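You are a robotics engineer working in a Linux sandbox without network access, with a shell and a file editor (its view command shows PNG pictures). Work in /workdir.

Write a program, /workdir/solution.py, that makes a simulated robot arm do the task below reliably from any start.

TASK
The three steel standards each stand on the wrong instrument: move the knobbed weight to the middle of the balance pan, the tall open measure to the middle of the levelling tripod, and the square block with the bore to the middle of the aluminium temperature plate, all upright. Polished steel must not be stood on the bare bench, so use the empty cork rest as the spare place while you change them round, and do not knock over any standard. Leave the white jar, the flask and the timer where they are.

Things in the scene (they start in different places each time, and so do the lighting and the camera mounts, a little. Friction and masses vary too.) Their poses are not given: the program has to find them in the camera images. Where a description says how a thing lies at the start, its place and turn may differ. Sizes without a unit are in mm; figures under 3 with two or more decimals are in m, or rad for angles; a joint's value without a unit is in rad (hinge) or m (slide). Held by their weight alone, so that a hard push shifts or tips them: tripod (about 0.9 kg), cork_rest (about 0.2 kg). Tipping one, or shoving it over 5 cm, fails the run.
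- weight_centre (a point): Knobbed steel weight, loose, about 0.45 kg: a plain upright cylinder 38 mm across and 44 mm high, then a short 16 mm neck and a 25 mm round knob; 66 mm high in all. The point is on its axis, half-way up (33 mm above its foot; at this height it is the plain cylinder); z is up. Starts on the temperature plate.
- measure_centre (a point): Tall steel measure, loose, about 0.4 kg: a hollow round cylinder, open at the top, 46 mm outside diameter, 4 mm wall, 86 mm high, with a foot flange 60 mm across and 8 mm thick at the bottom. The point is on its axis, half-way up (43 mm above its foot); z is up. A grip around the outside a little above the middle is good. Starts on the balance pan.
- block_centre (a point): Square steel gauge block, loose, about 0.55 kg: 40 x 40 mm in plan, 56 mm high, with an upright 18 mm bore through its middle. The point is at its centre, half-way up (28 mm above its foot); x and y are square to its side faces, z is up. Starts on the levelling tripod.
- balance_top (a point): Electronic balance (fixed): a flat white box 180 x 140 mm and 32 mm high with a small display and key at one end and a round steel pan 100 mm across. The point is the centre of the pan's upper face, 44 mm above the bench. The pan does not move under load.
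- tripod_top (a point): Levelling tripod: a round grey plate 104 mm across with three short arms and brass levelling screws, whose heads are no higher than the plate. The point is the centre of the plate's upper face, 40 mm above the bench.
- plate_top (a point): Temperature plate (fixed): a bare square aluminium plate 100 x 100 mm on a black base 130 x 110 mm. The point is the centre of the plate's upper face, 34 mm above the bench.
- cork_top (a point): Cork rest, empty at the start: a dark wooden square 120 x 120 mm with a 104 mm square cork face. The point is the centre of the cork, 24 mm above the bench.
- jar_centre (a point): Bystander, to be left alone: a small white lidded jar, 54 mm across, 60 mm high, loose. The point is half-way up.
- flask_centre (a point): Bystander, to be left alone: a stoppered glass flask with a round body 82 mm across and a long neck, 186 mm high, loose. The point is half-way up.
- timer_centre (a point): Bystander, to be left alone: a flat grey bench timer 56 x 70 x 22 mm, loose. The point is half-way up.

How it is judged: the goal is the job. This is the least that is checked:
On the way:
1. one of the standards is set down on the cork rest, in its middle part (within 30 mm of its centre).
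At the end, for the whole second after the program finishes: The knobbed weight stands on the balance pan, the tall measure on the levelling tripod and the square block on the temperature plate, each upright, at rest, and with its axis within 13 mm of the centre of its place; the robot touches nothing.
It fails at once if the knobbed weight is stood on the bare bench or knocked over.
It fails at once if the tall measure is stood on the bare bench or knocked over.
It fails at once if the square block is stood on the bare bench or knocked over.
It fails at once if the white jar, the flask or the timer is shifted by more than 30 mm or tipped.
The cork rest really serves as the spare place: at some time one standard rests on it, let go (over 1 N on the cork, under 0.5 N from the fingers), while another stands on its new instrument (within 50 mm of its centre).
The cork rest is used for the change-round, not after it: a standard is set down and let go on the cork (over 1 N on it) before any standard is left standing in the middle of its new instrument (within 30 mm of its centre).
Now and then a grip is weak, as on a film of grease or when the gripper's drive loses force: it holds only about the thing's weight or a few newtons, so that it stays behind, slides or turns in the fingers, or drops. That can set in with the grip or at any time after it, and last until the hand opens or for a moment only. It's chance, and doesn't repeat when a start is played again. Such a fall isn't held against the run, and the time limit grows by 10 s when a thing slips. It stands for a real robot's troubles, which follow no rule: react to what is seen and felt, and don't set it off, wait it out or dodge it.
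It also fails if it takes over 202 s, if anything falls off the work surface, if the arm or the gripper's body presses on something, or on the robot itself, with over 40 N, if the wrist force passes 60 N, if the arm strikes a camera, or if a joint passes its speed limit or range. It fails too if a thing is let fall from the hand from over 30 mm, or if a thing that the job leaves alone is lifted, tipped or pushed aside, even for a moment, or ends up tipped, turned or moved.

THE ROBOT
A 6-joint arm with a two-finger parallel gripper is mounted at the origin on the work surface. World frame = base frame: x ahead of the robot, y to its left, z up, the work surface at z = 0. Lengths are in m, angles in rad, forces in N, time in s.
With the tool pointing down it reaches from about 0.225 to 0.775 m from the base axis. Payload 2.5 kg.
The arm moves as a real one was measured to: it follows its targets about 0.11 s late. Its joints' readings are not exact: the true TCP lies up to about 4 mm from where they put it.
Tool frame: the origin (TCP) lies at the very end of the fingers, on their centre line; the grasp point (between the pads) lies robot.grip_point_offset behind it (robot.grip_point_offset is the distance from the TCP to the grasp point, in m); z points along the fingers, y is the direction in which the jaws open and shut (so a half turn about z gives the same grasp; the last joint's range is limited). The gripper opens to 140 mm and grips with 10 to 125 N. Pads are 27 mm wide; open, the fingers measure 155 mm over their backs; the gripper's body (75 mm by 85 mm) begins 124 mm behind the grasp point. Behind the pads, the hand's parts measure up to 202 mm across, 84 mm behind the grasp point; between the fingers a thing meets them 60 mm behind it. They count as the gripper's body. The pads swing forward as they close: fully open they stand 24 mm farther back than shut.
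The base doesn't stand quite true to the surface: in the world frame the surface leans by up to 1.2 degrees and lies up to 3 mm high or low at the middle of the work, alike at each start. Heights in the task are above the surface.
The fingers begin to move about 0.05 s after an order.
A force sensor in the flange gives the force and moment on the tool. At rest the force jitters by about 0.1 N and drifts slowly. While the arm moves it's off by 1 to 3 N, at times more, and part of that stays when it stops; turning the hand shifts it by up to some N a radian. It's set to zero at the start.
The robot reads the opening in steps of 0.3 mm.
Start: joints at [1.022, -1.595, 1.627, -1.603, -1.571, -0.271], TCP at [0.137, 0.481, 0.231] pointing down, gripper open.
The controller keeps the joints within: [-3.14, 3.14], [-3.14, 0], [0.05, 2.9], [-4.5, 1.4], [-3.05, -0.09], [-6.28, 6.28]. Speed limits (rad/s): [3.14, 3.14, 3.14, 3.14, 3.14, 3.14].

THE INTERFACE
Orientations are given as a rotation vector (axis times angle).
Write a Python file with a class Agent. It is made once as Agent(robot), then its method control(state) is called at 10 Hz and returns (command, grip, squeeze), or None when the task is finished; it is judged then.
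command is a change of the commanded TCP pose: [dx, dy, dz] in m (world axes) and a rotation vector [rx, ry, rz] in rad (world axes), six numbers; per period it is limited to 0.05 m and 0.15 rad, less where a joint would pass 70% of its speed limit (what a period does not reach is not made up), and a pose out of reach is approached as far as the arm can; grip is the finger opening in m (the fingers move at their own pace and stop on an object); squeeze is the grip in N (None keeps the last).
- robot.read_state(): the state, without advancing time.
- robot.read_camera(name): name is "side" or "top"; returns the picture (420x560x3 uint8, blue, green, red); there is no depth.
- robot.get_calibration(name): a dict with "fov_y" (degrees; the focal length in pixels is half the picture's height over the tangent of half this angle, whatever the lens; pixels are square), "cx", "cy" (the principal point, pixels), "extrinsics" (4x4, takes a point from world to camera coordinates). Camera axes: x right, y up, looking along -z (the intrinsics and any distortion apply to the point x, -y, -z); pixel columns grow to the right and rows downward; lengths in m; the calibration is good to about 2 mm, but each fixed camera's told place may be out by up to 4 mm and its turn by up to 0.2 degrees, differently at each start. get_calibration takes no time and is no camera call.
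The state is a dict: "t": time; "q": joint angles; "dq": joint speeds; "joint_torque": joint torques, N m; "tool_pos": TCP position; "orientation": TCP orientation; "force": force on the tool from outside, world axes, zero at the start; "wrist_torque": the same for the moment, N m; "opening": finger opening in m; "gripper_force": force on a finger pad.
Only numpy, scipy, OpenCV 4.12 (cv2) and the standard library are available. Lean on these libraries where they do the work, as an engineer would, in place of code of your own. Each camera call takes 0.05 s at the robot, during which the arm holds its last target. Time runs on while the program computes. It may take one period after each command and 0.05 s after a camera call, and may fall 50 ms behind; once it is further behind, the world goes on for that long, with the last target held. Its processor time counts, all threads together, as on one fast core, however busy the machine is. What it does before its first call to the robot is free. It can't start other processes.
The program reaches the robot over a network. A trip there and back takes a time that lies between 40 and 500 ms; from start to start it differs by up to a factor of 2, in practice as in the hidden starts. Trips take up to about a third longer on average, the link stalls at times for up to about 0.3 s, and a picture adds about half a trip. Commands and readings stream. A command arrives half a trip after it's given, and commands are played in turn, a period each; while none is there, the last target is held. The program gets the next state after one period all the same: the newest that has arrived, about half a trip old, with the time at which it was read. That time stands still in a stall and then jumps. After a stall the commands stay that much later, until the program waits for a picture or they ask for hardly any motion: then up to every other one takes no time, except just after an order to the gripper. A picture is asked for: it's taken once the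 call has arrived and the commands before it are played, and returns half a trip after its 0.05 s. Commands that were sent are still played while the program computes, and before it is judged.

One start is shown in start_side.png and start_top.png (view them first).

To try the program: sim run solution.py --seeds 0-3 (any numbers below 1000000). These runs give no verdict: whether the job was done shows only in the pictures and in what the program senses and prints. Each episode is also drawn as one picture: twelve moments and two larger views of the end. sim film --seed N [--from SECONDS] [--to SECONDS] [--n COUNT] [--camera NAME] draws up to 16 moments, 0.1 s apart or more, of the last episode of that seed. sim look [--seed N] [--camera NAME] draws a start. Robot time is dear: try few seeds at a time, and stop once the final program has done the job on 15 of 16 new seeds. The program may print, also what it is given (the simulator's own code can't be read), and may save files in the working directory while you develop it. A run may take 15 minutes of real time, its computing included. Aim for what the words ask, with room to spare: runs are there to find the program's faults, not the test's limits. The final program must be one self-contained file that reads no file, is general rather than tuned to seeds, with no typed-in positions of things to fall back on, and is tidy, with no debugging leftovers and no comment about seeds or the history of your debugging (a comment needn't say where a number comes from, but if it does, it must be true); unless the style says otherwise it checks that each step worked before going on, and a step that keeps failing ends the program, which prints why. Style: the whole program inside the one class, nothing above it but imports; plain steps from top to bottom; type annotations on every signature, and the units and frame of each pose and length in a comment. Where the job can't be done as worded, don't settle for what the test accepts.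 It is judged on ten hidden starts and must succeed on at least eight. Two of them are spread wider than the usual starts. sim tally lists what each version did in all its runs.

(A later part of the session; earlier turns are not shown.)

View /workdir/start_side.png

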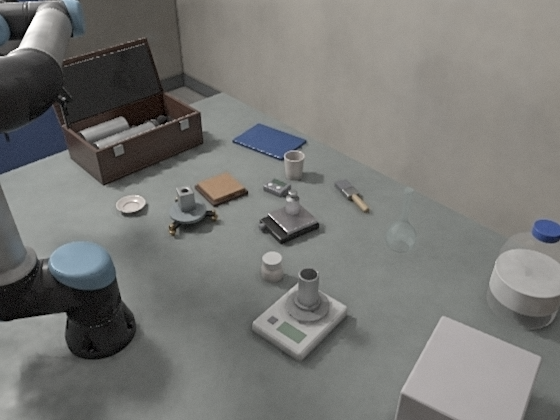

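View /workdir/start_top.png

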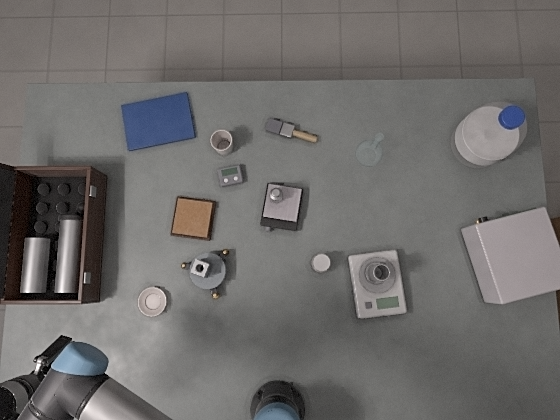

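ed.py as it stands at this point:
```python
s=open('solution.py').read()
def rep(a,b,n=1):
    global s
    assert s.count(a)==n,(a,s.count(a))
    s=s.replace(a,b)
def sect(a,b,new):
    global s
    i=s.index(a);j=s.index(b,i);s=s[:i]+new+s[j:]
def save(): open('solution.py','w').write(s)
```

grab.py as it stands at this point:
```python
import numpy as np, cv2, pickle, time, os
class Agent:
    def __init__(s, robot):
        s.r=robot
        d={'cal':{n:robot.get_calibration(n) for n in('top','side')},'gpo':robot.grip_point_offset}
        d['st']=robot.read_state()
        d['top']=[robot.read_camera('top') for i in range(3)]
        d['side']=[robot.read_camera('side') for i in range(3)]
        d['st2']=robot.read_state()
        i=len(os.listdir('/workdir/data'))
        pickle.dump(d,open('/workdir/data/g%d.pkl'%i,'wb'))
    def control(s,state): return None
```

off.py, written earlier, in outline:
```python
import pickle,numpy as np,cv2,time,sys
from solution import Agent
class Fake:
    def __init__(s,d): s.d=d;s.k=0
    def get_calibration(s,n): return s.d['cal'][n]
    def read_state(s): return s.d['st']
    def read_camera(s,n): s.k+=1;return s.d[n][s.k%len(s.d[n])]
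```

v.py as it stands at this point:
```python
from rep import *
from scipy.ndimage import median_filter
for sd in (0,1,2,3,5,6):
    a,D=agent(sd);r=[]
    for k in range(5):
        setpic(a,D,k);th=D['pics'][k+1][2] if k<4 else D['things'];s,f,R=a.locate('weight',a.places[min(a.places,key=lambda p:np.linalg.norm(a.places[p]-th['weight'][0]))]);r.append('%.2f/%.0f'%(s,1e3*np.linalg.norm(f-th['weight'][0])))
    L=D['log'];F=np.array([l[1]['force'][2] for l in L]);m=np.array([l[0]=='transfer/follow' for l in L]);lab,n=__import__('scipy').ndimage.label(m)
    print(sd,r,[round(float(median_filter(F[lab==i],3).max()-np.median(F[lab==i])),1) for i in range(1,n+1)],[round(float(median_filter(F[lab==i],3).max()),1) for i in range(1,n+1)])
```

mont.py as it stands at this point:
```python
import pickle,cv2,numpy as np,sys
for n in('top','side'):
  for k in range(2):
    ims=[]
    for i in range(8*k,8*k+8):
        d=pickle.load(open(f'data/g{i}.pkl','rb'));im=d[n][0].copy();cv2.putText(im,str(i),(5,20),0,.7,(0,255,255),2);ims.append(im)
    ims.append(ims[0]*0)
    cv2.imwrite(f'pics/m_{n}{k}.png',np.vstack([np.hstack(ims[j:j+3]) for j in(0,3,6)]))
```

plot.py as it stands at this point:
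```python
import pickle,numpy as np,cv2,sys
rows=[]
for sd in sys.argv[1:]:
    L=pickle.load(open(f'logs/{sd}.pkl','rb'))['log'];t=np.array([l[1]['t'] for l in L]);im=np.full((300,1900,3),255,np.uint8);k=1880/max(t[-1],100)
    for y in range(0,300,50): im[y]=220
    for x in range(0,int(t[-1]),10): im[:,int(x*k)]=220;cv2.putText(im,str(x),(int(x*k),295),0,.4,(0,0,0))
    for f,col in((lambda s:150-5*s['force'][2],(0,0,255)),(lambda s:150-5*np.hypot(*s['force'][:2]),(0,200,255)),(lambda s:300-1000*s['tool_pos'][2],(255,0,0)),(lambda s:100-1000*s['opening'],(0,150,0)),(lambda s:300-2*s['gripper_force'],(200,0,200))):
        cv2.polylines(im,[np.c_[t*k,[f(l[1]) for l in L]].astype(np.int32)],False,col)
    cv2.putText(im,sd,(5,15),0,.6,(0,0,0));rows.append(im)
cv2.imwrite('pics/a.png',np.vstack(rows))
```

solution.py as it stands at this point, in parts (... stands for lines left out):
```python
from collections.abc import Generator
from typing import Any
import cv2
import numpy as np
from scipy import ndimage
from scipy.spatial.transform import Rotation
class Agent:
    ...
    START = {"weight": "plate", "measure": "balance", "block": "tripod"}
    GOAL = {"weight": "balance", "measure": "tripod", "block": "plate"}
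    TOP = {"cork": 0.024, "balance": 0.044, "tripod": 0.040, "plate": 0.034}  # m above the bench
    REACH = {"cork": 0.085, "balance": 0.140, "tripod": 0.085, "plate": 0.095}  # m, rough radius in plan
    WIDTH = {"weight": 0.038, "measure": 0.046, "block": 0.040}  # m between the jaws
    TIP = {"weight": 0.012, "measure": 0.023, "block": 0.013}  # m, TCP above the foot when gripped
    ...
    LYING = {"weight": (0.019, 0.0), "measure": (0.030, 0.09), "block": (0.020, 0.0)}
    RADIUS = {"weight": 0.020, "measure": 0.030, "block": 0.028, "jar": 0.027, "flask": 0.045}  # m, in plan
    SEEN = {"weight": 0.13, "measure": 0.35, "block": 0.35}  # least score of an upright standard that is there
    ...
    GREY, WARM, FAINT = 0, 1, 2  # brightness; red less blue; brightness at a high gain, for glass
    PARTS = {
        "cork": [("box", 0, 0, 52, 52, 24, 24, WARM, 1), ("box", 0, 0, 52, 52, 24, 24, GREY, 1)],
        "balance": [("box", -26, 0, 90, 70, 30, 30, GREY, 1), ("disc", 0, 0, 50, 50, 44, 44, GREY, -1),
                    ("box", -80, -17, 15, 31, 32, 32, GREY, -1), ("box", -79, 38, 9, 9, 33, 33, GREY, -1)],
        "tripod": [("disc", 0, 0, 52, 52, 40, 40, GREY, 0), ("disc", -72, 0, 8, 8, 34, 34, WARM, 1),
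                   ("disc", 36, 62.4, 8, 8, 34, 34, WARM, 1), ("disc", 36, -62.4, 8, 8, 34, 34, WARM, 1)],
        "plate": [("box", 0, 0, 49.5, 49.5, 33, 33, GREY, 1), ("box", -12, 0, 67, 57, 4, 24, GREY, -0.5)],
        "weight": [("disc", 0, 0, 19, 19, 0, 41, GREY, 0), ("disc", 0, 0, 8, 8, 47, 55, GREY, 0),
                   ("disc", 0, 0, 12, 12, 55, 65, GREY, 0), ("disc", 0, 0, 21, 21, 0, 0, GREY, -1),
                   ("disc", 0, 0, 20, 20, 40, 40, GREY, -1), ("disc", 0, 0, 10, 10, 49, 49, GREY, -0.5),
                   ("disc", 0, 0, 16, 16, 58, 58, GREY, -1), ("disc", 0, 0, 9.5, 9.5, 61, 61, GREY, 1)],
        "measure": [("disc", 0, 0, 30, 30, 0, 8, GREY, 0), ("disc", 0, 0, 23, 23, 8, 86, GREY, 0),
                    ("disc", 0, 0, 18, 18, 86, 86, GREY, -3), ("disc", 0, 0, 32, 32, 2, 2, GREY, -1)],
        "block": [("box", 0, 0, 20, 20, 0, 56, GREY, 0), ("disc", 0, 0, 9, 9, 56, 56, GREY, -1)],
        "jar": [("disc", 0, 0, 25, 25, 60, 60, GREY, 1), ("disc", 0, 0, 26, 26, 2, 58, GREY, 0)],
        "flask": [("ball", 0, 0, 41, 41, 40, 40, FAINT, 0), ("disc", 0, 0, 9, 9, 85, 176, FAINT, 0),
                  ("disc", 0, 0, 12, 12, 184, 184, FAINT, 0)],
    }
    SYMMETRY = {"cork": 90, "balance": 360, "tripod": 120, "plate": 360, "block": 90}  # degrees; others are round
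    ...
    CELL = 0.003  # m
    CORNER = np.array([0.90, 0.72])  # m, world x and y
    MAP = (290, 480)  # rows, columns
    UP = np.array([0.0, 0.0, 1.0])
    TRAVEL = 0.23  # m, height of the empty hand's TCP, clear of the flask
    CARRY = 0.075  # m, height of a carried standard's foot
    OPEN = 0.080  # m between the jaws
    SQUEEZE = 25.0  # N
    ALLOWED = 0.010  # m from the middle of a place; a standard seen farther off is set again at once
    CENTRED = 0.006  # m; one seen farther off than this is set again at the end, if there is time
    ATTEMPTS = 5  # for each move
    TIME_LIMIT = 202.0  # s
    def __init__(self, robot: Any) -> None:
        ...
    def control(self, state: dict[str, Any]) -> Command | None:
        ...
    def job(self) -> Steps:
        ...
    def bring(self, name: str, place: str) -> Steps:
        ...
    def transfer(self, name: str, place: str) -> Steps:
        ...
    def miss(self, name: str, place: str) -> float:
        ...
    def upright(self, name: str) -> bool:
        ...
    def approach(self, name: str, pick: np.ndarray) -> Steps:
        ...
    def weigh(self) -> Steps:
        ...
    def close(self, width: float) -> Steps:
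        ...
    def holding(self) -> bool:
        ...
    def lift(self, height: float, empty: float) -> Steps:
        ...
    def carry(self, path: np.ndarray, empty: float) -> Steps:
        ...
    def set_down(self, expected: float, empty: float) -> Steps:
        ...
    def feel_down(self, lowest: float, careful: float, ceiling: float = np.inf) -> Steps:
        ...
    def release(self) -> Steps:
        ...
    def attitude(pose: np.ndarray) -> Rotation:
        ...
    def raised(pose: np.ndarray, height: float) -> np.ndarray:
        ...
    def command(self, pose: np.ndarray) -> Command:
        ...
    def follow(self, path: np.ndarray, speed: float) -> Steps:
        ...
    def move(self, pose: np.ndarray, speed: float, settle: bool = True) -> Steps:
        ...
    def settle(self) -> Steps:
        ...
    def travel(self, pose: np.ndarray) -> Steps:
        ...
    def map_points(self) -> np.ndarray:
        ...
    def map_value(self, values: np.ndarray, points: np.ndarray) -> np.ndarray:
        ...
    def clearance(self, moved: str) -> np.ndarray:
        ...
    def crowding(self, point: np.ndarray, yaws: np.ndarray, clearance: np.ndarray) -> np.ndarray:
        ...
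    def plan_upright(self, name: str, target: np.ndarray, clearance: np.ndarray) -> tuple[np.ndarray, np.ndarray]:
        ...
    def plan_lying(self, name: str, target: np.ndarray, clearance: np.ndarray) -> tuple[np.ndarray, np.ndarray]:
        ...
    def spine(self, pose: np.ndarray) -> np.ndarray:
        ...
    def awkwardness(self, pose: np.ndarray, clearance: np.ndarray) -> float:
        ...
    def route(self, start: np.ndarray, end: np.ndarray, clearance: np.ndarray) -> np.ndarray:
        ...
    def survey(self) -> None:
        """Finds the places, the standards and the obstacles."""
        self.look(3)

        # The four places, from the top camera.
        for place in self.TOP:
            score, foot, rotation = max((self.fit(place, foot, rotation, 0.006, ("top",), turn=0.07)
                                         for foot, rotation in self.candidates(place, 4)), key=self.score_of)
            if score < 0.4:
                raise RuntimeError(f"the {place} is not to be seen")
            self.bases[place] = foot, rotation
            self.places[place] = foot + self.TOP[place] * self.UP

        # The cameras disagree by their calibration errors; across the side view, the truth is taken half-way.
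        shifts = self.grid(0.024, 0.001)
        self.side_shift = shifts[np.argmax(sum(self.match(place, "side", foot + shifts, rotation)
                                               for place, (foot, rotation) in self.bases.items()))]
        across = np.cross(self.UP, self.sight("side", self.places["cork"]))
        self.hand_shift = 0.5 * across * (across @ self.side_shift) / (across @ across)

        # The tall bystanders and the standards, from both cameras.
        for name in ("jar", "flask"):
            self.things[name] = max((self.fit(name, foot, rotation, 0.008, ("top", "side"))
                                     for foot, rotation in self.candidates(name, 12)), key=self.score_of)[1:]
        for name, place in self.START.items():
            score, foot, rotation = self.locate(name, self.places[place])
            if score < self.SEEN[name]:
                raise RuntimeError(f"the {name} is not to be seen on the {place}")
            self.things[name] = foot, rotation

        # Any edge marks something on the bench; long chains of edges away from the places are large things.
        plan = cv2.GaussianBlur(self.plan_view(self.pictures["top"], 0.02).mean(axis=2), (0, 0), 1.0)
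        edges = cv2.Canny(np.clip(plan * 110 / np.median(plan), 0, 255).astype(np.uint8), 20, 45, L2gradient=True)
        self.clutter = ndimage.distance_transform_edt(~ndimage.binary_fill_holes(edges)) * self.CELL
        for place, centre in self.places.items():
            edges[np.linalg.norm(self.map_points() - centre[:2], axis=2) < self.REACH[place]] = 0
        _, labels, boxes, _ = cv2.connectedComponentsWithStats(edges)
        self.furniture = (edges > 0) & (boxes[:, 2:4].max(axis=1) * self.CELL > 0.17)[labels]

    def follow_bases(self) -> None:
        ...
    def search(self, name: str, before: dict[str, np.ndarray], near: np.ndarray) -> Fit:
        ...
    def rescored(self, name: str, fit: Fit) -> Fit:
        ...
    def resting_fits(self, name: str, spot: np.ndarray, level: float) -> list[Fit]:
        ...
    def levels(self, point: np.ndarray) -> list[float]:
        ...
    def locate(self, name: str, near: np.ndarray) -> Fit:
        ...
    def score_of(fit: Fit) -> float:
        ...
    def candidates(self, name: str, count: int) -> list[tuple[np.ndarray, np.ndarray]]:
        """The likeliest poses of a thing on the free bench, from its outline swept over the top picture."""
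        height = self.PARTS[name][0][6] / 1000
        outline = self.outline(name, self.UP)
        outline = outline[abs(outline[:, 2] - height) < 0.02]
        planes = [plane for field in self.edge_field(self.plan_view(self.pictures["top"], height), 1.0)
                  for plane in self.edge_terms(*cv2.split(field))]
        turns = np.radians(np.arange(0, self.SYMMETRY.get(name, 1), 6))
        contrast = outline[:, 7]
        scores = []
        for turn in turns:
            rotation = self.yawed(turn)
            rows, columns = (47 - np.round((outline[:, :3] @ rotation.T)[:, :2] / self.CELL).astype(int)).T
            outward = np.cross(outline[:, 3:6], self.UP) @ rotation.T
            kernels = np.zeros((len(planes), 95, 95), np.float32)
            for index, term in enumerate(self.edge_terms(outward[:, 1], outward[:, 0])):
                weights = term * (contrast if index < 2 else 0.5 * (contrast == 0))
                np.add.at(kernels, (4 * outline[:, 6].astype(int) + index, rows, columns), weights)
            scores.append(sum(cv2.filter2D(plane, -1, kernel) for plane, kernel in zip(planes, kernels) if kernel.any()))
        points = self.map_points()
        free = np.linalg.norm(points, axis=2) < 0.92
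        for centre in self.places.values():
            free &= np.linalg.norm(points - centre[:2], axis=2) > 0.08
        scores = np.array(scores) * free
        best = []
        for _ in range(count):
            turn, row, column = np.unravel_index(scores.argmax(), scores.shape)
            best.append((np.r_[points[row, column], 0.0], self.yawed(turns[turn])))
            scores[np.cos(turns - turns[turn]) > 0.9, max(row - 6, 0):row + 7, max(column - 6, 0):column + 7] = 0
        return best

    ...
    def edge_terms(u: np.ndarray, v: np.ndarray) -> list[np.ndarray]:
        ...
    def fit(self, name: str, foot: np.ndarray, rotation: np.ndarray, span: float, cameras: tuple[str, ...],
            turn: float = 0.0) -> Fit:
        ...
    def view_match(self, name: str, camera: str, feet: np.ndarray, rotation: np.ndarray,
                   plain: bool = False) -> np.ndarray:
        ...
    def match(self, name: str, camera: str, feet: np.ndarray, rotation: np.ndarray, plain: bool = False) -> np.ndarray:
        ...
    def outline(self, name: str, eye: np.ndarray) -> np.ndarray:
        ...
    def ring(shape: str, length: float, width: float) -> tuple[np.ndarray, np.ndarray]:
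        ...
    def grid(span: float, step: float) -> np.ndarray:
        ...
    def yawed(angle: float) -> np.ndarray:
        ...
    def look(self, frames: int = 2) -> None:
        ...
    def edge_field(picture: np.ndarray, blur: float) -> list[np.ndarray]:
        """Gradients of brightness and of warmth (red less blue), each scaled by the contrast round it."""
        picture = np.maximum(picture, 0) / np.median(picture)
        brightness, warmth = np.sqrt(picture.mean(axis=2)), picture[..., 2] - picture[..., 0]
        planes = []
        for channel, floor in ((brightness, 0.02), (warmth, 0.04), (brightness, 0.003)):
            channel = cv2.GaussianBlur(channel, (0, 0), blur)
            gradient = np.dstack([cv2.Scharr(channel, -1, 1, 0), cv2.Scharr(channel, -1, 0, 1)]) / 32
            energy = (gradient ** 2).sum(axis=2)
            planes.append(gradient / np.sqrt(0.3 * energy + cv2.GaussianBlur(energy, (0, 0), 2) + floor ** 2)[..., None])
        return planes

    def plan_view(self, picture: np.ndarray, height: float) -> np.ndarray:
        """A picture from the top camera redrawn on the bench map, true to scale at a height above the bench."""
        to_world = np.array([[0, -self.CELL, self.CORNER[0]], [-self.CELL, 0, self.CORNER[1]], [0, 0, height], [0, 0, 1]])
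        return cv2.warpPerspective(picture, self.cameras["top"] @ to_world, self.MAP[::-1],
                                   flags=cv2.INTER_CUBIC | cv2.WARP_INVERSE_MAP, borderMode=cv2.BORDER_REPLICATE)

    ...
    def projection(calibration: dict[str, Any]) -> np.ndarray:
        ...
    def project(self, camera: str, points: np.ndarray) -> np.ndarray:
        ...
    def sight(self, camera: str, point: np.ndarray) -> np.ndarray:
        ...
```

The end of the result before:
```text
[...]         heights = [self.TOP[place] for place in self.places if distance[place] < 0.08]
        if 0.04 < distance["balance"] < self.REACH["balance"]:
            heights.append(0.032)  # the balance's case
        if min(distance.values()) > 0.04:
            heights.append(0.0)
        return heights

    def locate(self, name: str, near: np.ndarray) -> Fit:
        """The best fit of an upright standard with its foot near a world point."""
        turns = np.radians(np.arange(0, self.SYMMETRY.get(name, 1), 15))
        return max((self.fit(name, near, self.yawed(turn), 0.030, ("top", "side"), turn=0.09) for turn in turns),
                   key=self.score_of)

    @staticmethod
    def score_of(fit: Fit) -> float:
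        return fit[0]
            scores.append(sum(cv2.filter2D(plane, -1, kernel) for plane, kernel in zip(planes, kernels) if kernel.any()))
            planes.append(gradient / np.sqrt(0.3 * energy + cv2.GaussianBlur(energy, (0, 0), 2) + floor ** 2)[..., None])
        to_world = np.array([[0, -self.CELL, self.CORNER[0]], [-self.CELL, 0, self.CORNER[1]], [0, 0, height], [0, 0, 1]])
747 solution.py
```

```bash
cd /workdir; python3 - <<'E'
from ed import *
rep("self.candidates(place, 4)","self.candidates(place, 6)")
rep("            scores.append(sum(cv2.filter2D(plane, -1, kernel) for plane, kernel in zip(planes, kernels) if kernel.any()))","            scores.append(sum(cv2.filter2D(plane, -1, kernel)\n                              for plane, kernel in zip(planes, kernels) if kernel.any()))")
rep("            planes.append(gradient / np.sqrt(0.3 * energy + cv2.GaussianBlur(energy, (0, 0), 2) + floor ** 2)[..., None])","            contrast = np.sqrt(0.3 * energy + cv2.GaussianBlur(energy, (0, 0), 2) + floor ** 2)\n            planes.append(gradient / contrast[..., None])")
rep("[-self.CELL, 0, self.CORNER[1]], [0, 0, height]","[-self.CELL, 0, self.CORNER[1]],\n                             [0, 0, height]")
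save()
E
for i in $(seq 16 47); do sim run grab.py --seeds $i >/dev/null; done
cat > v.py <<'E'
from off import *
ims=[]
for i in range(16,48):
    a=Agent(Fake(pickle.load(open(f'data/g{i}.pkl','rb'))))
    try: a.survey()
    except RuntimeError as e: print(i,e);continue
    ps=[a.fit(p,*a.bases[p],.002,('top',))[0] for p in a.TOP];o=[]
    for n,p in a.START.items():
        s,f,R=a.locate(n,a.places[p]);ft=a.fit(n,a.places[p],R,.03,('top',))[1];o.append('%s %.2f off %2.0f top-only %2.0f'%(n[0],s,1e3*a.miss(n,p),1e3*np.linalg.norm(f-ft)))
    im=np.clip(a.plan_view(a.pictures['top'],.03),0,255).astype(np.uint8);im[a.furniture]=(0,0,255);px=lambda p:tuple(((a.CORNER-p[:2])/a.CELL)[::-1].round().astype(int))
    for n,(f,R) in a.things.items(): cv2.circle(im,px(f),{'flask':14,'jar':9}.get(n,3),(0,255,255),1)
    for p,c in a.places.items(): cv2.putText(im,p[0],px(c+[.03,-.05,0]),0,.6,(0,255,0),2)
    cl=[]
    for n in a.GOAL:
        c=a.clearance(n);pk,pt=a.plan_upright(n,a.places['cork'],c);r=a.route(pk,pt,c);cv2.polylines(im,[np.array([px(p) for p in r])],False,(255,128,0));j=np.array([-np.sin(pk[3]),np.cos(pk[3])])*.08;cv2.line(im,px(pk[:2]-j),px(pk[:2]+j),(255,0,255),1);cl.append(a.map_value(c,r).min())
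    print(i,np.round(ps,2),' | '.join(o),np.round(min(cl),3),np.round(max(np.hypot(*c[:2]) for c in a.places.values()),2));ims.append(im[:250,40:460])
ims+=[ims[0]*0]*(35-len(ims));cv2.imwrite('pics/a.png',np.vstack([np.hstack(ims[j:j+5]) for j in range(0,35,5)]))
E
python3 v.py
```

View /workdir/pics/a.png

```text
16 [0.93 0.97 0.73 0.6 ] w 0.19 off  9 top-only  3 | m 0.60 off  3 top-only  1 | b 0.70 off  9 top-only  0 0.095 0.58
17 [0.96 0.71 0.78 0.63] w 0.31 off  8 top-only  1 | m 0.67 off  2 top-only  1 | b 0.76 off  4 top-only  1 0.09 0.65
18 [0.95 0.93 0.84 0.6 ] w 0.26 off  7 top-only  2 | m 0.77 off  8 top-only  1 | b 0.73 off 11 top-only  1 0.114 0.7
19 [0.95 0.64 0.72 0.64] w 0.34 off 11 top-only  1 | m 0.81 off  4 top-only  1 | b 0.67 off 13 top-only  0 0.118 0.71
20 [0.95 0.89 0.76 0.61] w 0.23 off  5 top-only  1 | m 0.51 off  4 top-only  0 | b 0.70 off 12 top-only  2 0.082 0.66
21 [0.97 0.68 0.7  0.59] w 0.36 off  6 top-only  1 | m 0.78 off  8 top-only  2 | b 0.76 off 11 top-only  1 0.088 0.7
22 [0.97 0.68 0.92 0.61] w 0.38 off 16 top-only  0 | m 0.71 off  6 top-only  1 | b 0.72 off  6 top-only  1 0.088 0.66
23 [0.95 0.82 0.69 0.59] w 0.26 off  9 top-only  1 | m 0.70 off  6 top-only  1 | b 0.72 off 10 top-only  1 0.118 0.71
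24 [0.98 0.59 0.75 0.57] w 0.29 off  4 top-only  1 | m 0.75 off  5 top-only  0 | b 0.68 off  8 top-only  1 0.1 0.71
25 [0.96 0.75 0.84 0.56] w 0.34 off  4 top-only  1 | m 0.70 off  3 top-only  1 | b 0.69 off 10 top-only  1 0.093 0.65
26 [0.95 0.93 0.73 0.63] w 0.39 off 11 top-only  0 | m 0.69 off  7 top-only  2 | b 0.70 off 11 top-only  1 0.078 0.71
27 [0.97 0.71 0.86 0.57] w 0.31 off 12 top-only  4 | m 0.70 off  7 top-only  1 | b 0.68 off  4 top-only  1 0.087 0.72
28 [0.95 0.7  0.7  0.58] w 0.26 off 11 top-only  3 | m 0.63 off  7 top-only  1 | b 0.79 off 14 top-only  1 0.081 0.7
29 [0.96 0.78 0.65 0.6 ] w 0.37 off  9 top-only  2 | m 0.80 off  3 top-only  2 | b 0.72 off  9 top-only  0 0.085 0.66
30 [0.94 0.81 0.8  0.56] w 0.34 off 13 top-only  2 | m 0.65 off 13 top-only  2 | b 0.73 off  9 top-only  0 0.084 0.65
31 [0.97 0.91 0.78 0.6 ] w 0.26 off 12 top-only  0 | m 0.60 off  1 top-only  4 | b 0.67 off 13 top-only  1 0.087 0.7
32 [0.94 0.52 0.73 0.63] w 0.38 off  9 top-only  1 | m 0.83 off  9 top-only  1 | b 0.71 off 12 top-only  1 0.086 0.63
33 [0.95 0.79 0.87 0.62] w 0.35 off 16 top-only  2 | m 0.75 off  7 top-only  0 | b 0.79 off 17 top-only  1 0.096 0.69
34 [0.96 0.83 0.68 0.56] w 0.35 off 10 top-only  1 | m 0.67 off  4 top-only  0 | b 0.72 off 13 top-only  2 0.084 0.61
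35 [0.97 0.96 0.83 0.61] w 0.30 off 18 top-only  2 | m 0.59 off  3 top-only  1 | b 0.56 off 10 top-only  4 0.09 0.66
36 [0.93 0.9  0.86 0.58] w 0.33 off  6 top-only  0 | m 0.84 off  8 top-only  0 | b 0.64 off 13 top-only  2 0.088 0.68
37 [0.97 1.   0.81 0.62] w 0.37 off 15 top-only  1 | m 0.64 off  7 top-only  1 | b 0.67 off  5 top-only  0 0.088 0.71
38 [0.96 0.69 0.86 0.56] w 0.26 off 16 top-only  0 | m 0.79 off  6 top-only  1 | b 0.69 off 14 top-only  1 0.11 0.66
39 the measure is not to be seen on the balance
40 [0.95 0.71 0.68 0.61] w 0.33 off 11 top-only  0 | m 0.67 off  4 top-only  0 | b 0.76 off 16 top-only  1 0.094 0.65
41 [0.96 0.73 0.73 0.63] w 0.35 off 21 top-only  0 | m 0.77 off  6 top-only  1 | b 0.65 off 11 top-only  1 0.086 0.65
42 [0.95 0.74 0.69 0.54] w 0.35 off 19 top-only  2 | m 0.70 off  9 top-only  0 | b 0.75 off 13 top-only  1 0.089 0.67
43 [0.93 1.02 0.78 0.64] w 0.41 off 11 top-only  2 | m 0.66 off  8 top-only  0 | b 0.62 off 10 top-only  1 0.092 0.7
44 [0.95 0.58 0.71 0.55] w 0.43 off 17 top-only  0 | m 0.79 off  8 top-only  1 | b 0.71 off  8 top-only  1 0.085 0.71
45 [0.96 0.85 0.59 0.61] w 0.37 off  7 top-only  1 | m 0.80 off  9 top-only  1 | b 0.69 off  5 top-only  1 0.083 0.68
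46 [0.95 1.01 0.65 0.63] w 0.41 off  5 top-only  1 | m 0.51 off  9 top-only  1 | b 0.65 off 14 top-only  0 0.092 0.68
47 [1.01 0.66 0.76 0.62] w 0.36 off 17 top-only  0 | m 0.73 off  4 top-only  1 | b 0.72 off 10 top-only  1 0.089 0.66
```

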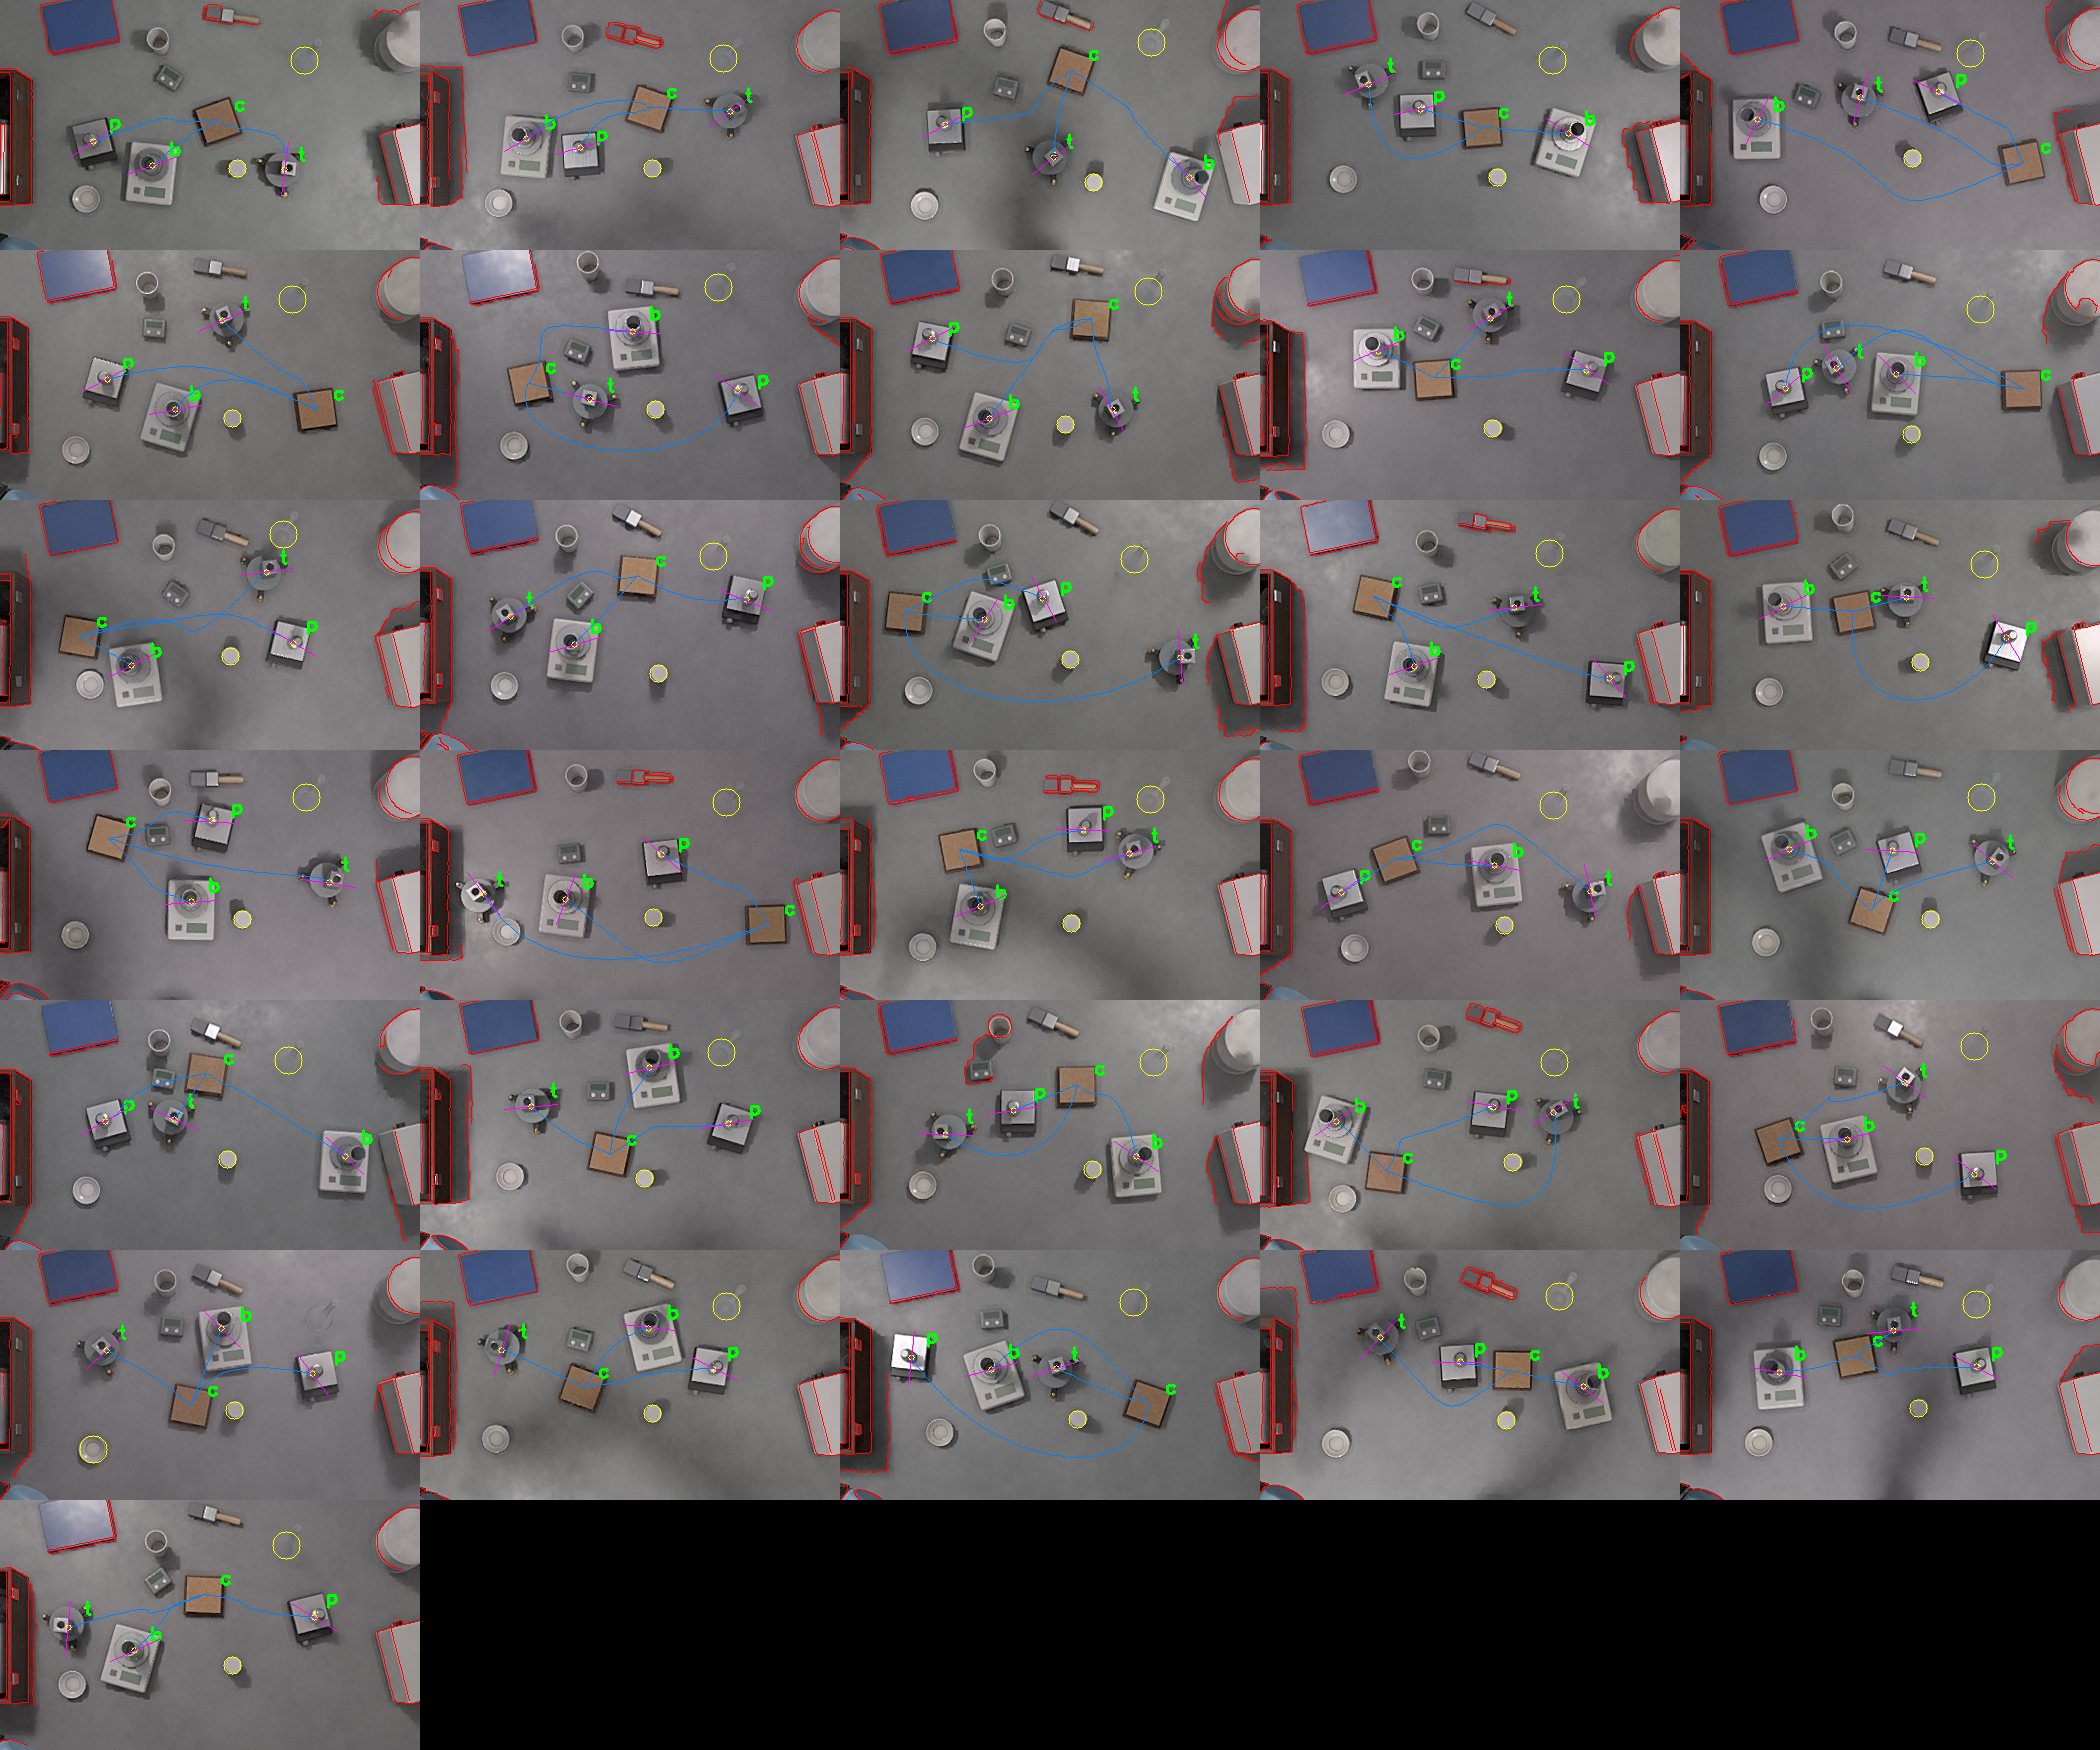

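```bash
cd /workdir; cat > v.py <<'E'
from off import *
rows=[]
for i in (39,32,42):
    a=Agent(Fake(pickle.load(open(f'data/g{i}.pkl','rb'))))
    try: a.survey()
    except RuntimeError as e: print(i,e)
    print(a.side_shift,a.places)
    print([(round(r[0],2),r[1].round(3).tolist(),round(np.degrees(np.arctan2(r[2][1,0],r[2][0,0])))) for r in [a.fit('balance',f,R,.006,('top',),turn=.07) for f,R in (a.places.pop('balance'),a.candidates('balance',6))[1]]])
    a.places['balance']=a.bases['balance'][0]+[0,0,.044]
    s,f,R=a.locate('measure',a.places['balance']);print(s,f)
    print([(round(r[0],2),r[1].round(2).tolist()) for r in [a.fit('flask',f,R,.008,('top','side')) for f,R in a.candidates('flask',24)]])
    col=[]
    for c in('top','side'):
        sh=a.side_shift*(c=='side');p=a.project(c,f+sh);im=cv2.resize(cv2.getRectSubPix(a.pictures[c],(105,105),tuple(p)),None,fx=4,fy=4,interpolation=cv2.INTER_CUBIC)
        for n,ff,RR in(('measure',f,R),('balance',*a.bases['balance'])):
            e=a.outline(n,RR.T@a.sight(c,ff))
            for u in (a.project(c,e[:,:3]@RR.T+ff+sh)-p)*4+209.5: cv2.circle(im,(int(u[0]),int(u[1])),0,(0,0,255))
        col.append(im)
    rows.append(np.hstack([a.pictures['top'],a.pictures['side']]+col))
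cv2.imwrite('pics/a.png',np.clip(np.vstack(rows),0,255).astype(np.uint8))
E
python3 v.py
```

View /workdir/pics/a.png

```text
39 the measure is not to be seen on the balance
[-0.002 -0.004  0.   ] {'cork': array([ 0.544 , -0.3025,  0.024 ]), 'balance': array([ 0.465, -0.116,  0.044]), 'tripod': array([0.6745, 0.207 , 0.04  ]), 'plate': array([0.5355, 0.0725, 0.034 ])}
[(0.54, [0.516, -0.122, 0.0], -7), (0.56, [0.465, -0.116, 0.0], 173), (0.28, [0.412, 0.648, 0.0], -179), (0.28, [0.434, 0.648, 0.0], 0), (0.24, [0.464, 0.649, 0.0], 1), (0.23, [0.382, 0.648, 0.0], 180)]
0.3081511208287626 [ 0.493 -0.114  0.044]
[(0.37, [0.3, 0.31, 0.0]), (0.31, [0.65, 0.06, 0.0]), (0.54, [0.72, -0.34, 0.0]), (0.21, [0.59, 0.68, 0.0]), (0.26, [0.79, 0.06, 0.0]), (0.22, [0.14, 0.52, 0.0]), (0.35, [0.33, -0.06, 0.0]), (0.26, [0.53, -0.15, 0.0]), (0.27, [0.6, 0.62, 0.0]), (0.16, [0.46, -0.55, 0.0]), (0.27, [0.16, 0.58, 0.0]), (0.32, [0.63, 0.06, 0.0]), (0.17, [0.44, 0.7, 0.0]), (0.08, [0.03, 0.72, 0.0]), (0.25, [0.29, 0.3, 0.0]), (0.21, [0.54, 0.69, 0.0]), (0.23, [0.07, 0.53, 0.0]), (0.17, [0.36, 0.61, 0.0]), (0.28, [0.36, -0.07, 0.0]), (0.24, [0.64, -0.33, 0.0]), (0.13, [0.36, 0.7, 0.0]), (0.14, [0.44, 0.67, 0.0]), (0.25, [0.62, 0.6, 0.0]), (0.19, [0.2, 0.66, 0.0])]
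[ 0.005 -0.002  0.   ] {'cork': array([ 0.378 , -0.4415,  0.024 ]), 'balance': array([0.46  , 0.1625, 0.044 ]), 'tripod': array([0.464, 0.423, 0.04 ]), 'plate': array([ 0.5785, -0.125 ,  0.034 ])}
[(0.52, [0.46, 0.162, 0.0], -7), (0.4, [0.408, 0.17, 0.0], 173), (0.22, [0.386, 0.667, 0.0], -89), (0.17, [0.406, 0.667, 0.0], -90), (0.13, [0.448, 0.67, 0.0], -79), (0.25, [0.44, 0.166, 0.0], 173)]
0.8268280651216361 [0.4515 0.1655 0.044 ]
[(0.35, [0.36, 0.34, 0.0]), (0.26, [0.81, 0.14, 0.0]), (0.5, [0.74, -0.32, 0.0]), (0.27, [0.59, 0.16, 0.0]), (0.27, [0.38, 0.14, 0.0]), (0.26, [0.59, 0.13, 0.0]), (0.25, [0.39, -0.11, 0.0]), (0.22, [0.15, 0.6, 0.0]), (0.2, [0.11, 0.52, 0.0]), (0.23, [0.62, 0.67, 0.0]), (0.21, [0.12, 0.59, 0.0]), (0.23, [0.62, 0.62, 0.0]), (0.22, [0.62, 0.53, 0.0]), (0.31, [0.05, 0.01, 0.0]), (0.21, [0.83, 0.14, 0.0]), (0.31, [0.57, 0.15, 0.0]), (0.24, [0.29, 0.37, 0.0]), (0.24, [0.11, 0.55, 0.0]), (0.28, [0.36, 0.33, 0.0]), (0.22, [0.33, 0.62, 0.0]), (0.15, [0.44, 0.71, 0.0]), (0.23, [0.13, 0.54, 0.0]), (0.16, [0.32, -0.66, 0.0]), (0.27, [0.4, -0.08, 0.0])]
[0.004 0.005 0.   ] {'cork': array([0.434 , 0.0285, 0.024 ]), 'balance': array([ 0.6605, -0.0695,  0.044 ]), 'tripod': array([0.605, 0.294, 0.04 ]), 'plate': array([ 0.54 , -0.351,  0.034])}
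[(0.74, [0.66, -0.07, 0.0], 9), (0.56, [0.61, -0.077, 0.0], -173), (0.36, [0.658, -0.07, 0.0], -173), (0.33, [0.656, -0.075, 0.0], -83), (0.34, [0.615, -0.076, 0.0], 9), (0.25, [0.416, 0.651, 0.0], 180)]
0.7027619420885073 [ 0.667 -0.063  0.044]
[(0.36, [0.3, 0.32, 0.0]), (0.29, [0.67, 0.08, 0.0]), (0.25, [0.29, 0.33, 0.0]), (0.06, [0.03, 0.72, 0.0]), (0.27, [0.81, 0.1, 0.0]), (0.26, [0.75, 0.13, 0.0]), (0.26, [0.17, 0.59, 0.0]), (0.24, [0.82, -0.02, 0.0]), (0.27, [0.59, -0.12, 0.0]), (0.22, [0.07, 0.52, 0.0]), (0.24, [0.15, 0.51, 0.0]), (0.35, [0.4, -0.1, 0.0]), (0.3, [0.57, -0.11, 0.0]), (0.48, [0.69, -0.35, 0.0]), (0.16, [0.52, 0.68, 0.0]), (0.17, [0.54, 0.7, 0.0]), (0.23, [0.32, 0.33, 0.0]), (0.24, [0.64, 0.61, 0.0]), (0.22, [0.33, 0.62, 0.0]), (0.26, [0.23, -0.59, 0.0]), (0.21, [0.15, 0.55, 0.0]), (0.24, [0.22, 0.65, 0.0]), (0.13, [0.44, 0.7, 0.0]), (0.2, [0.78, 0.42, 0.0])]
```

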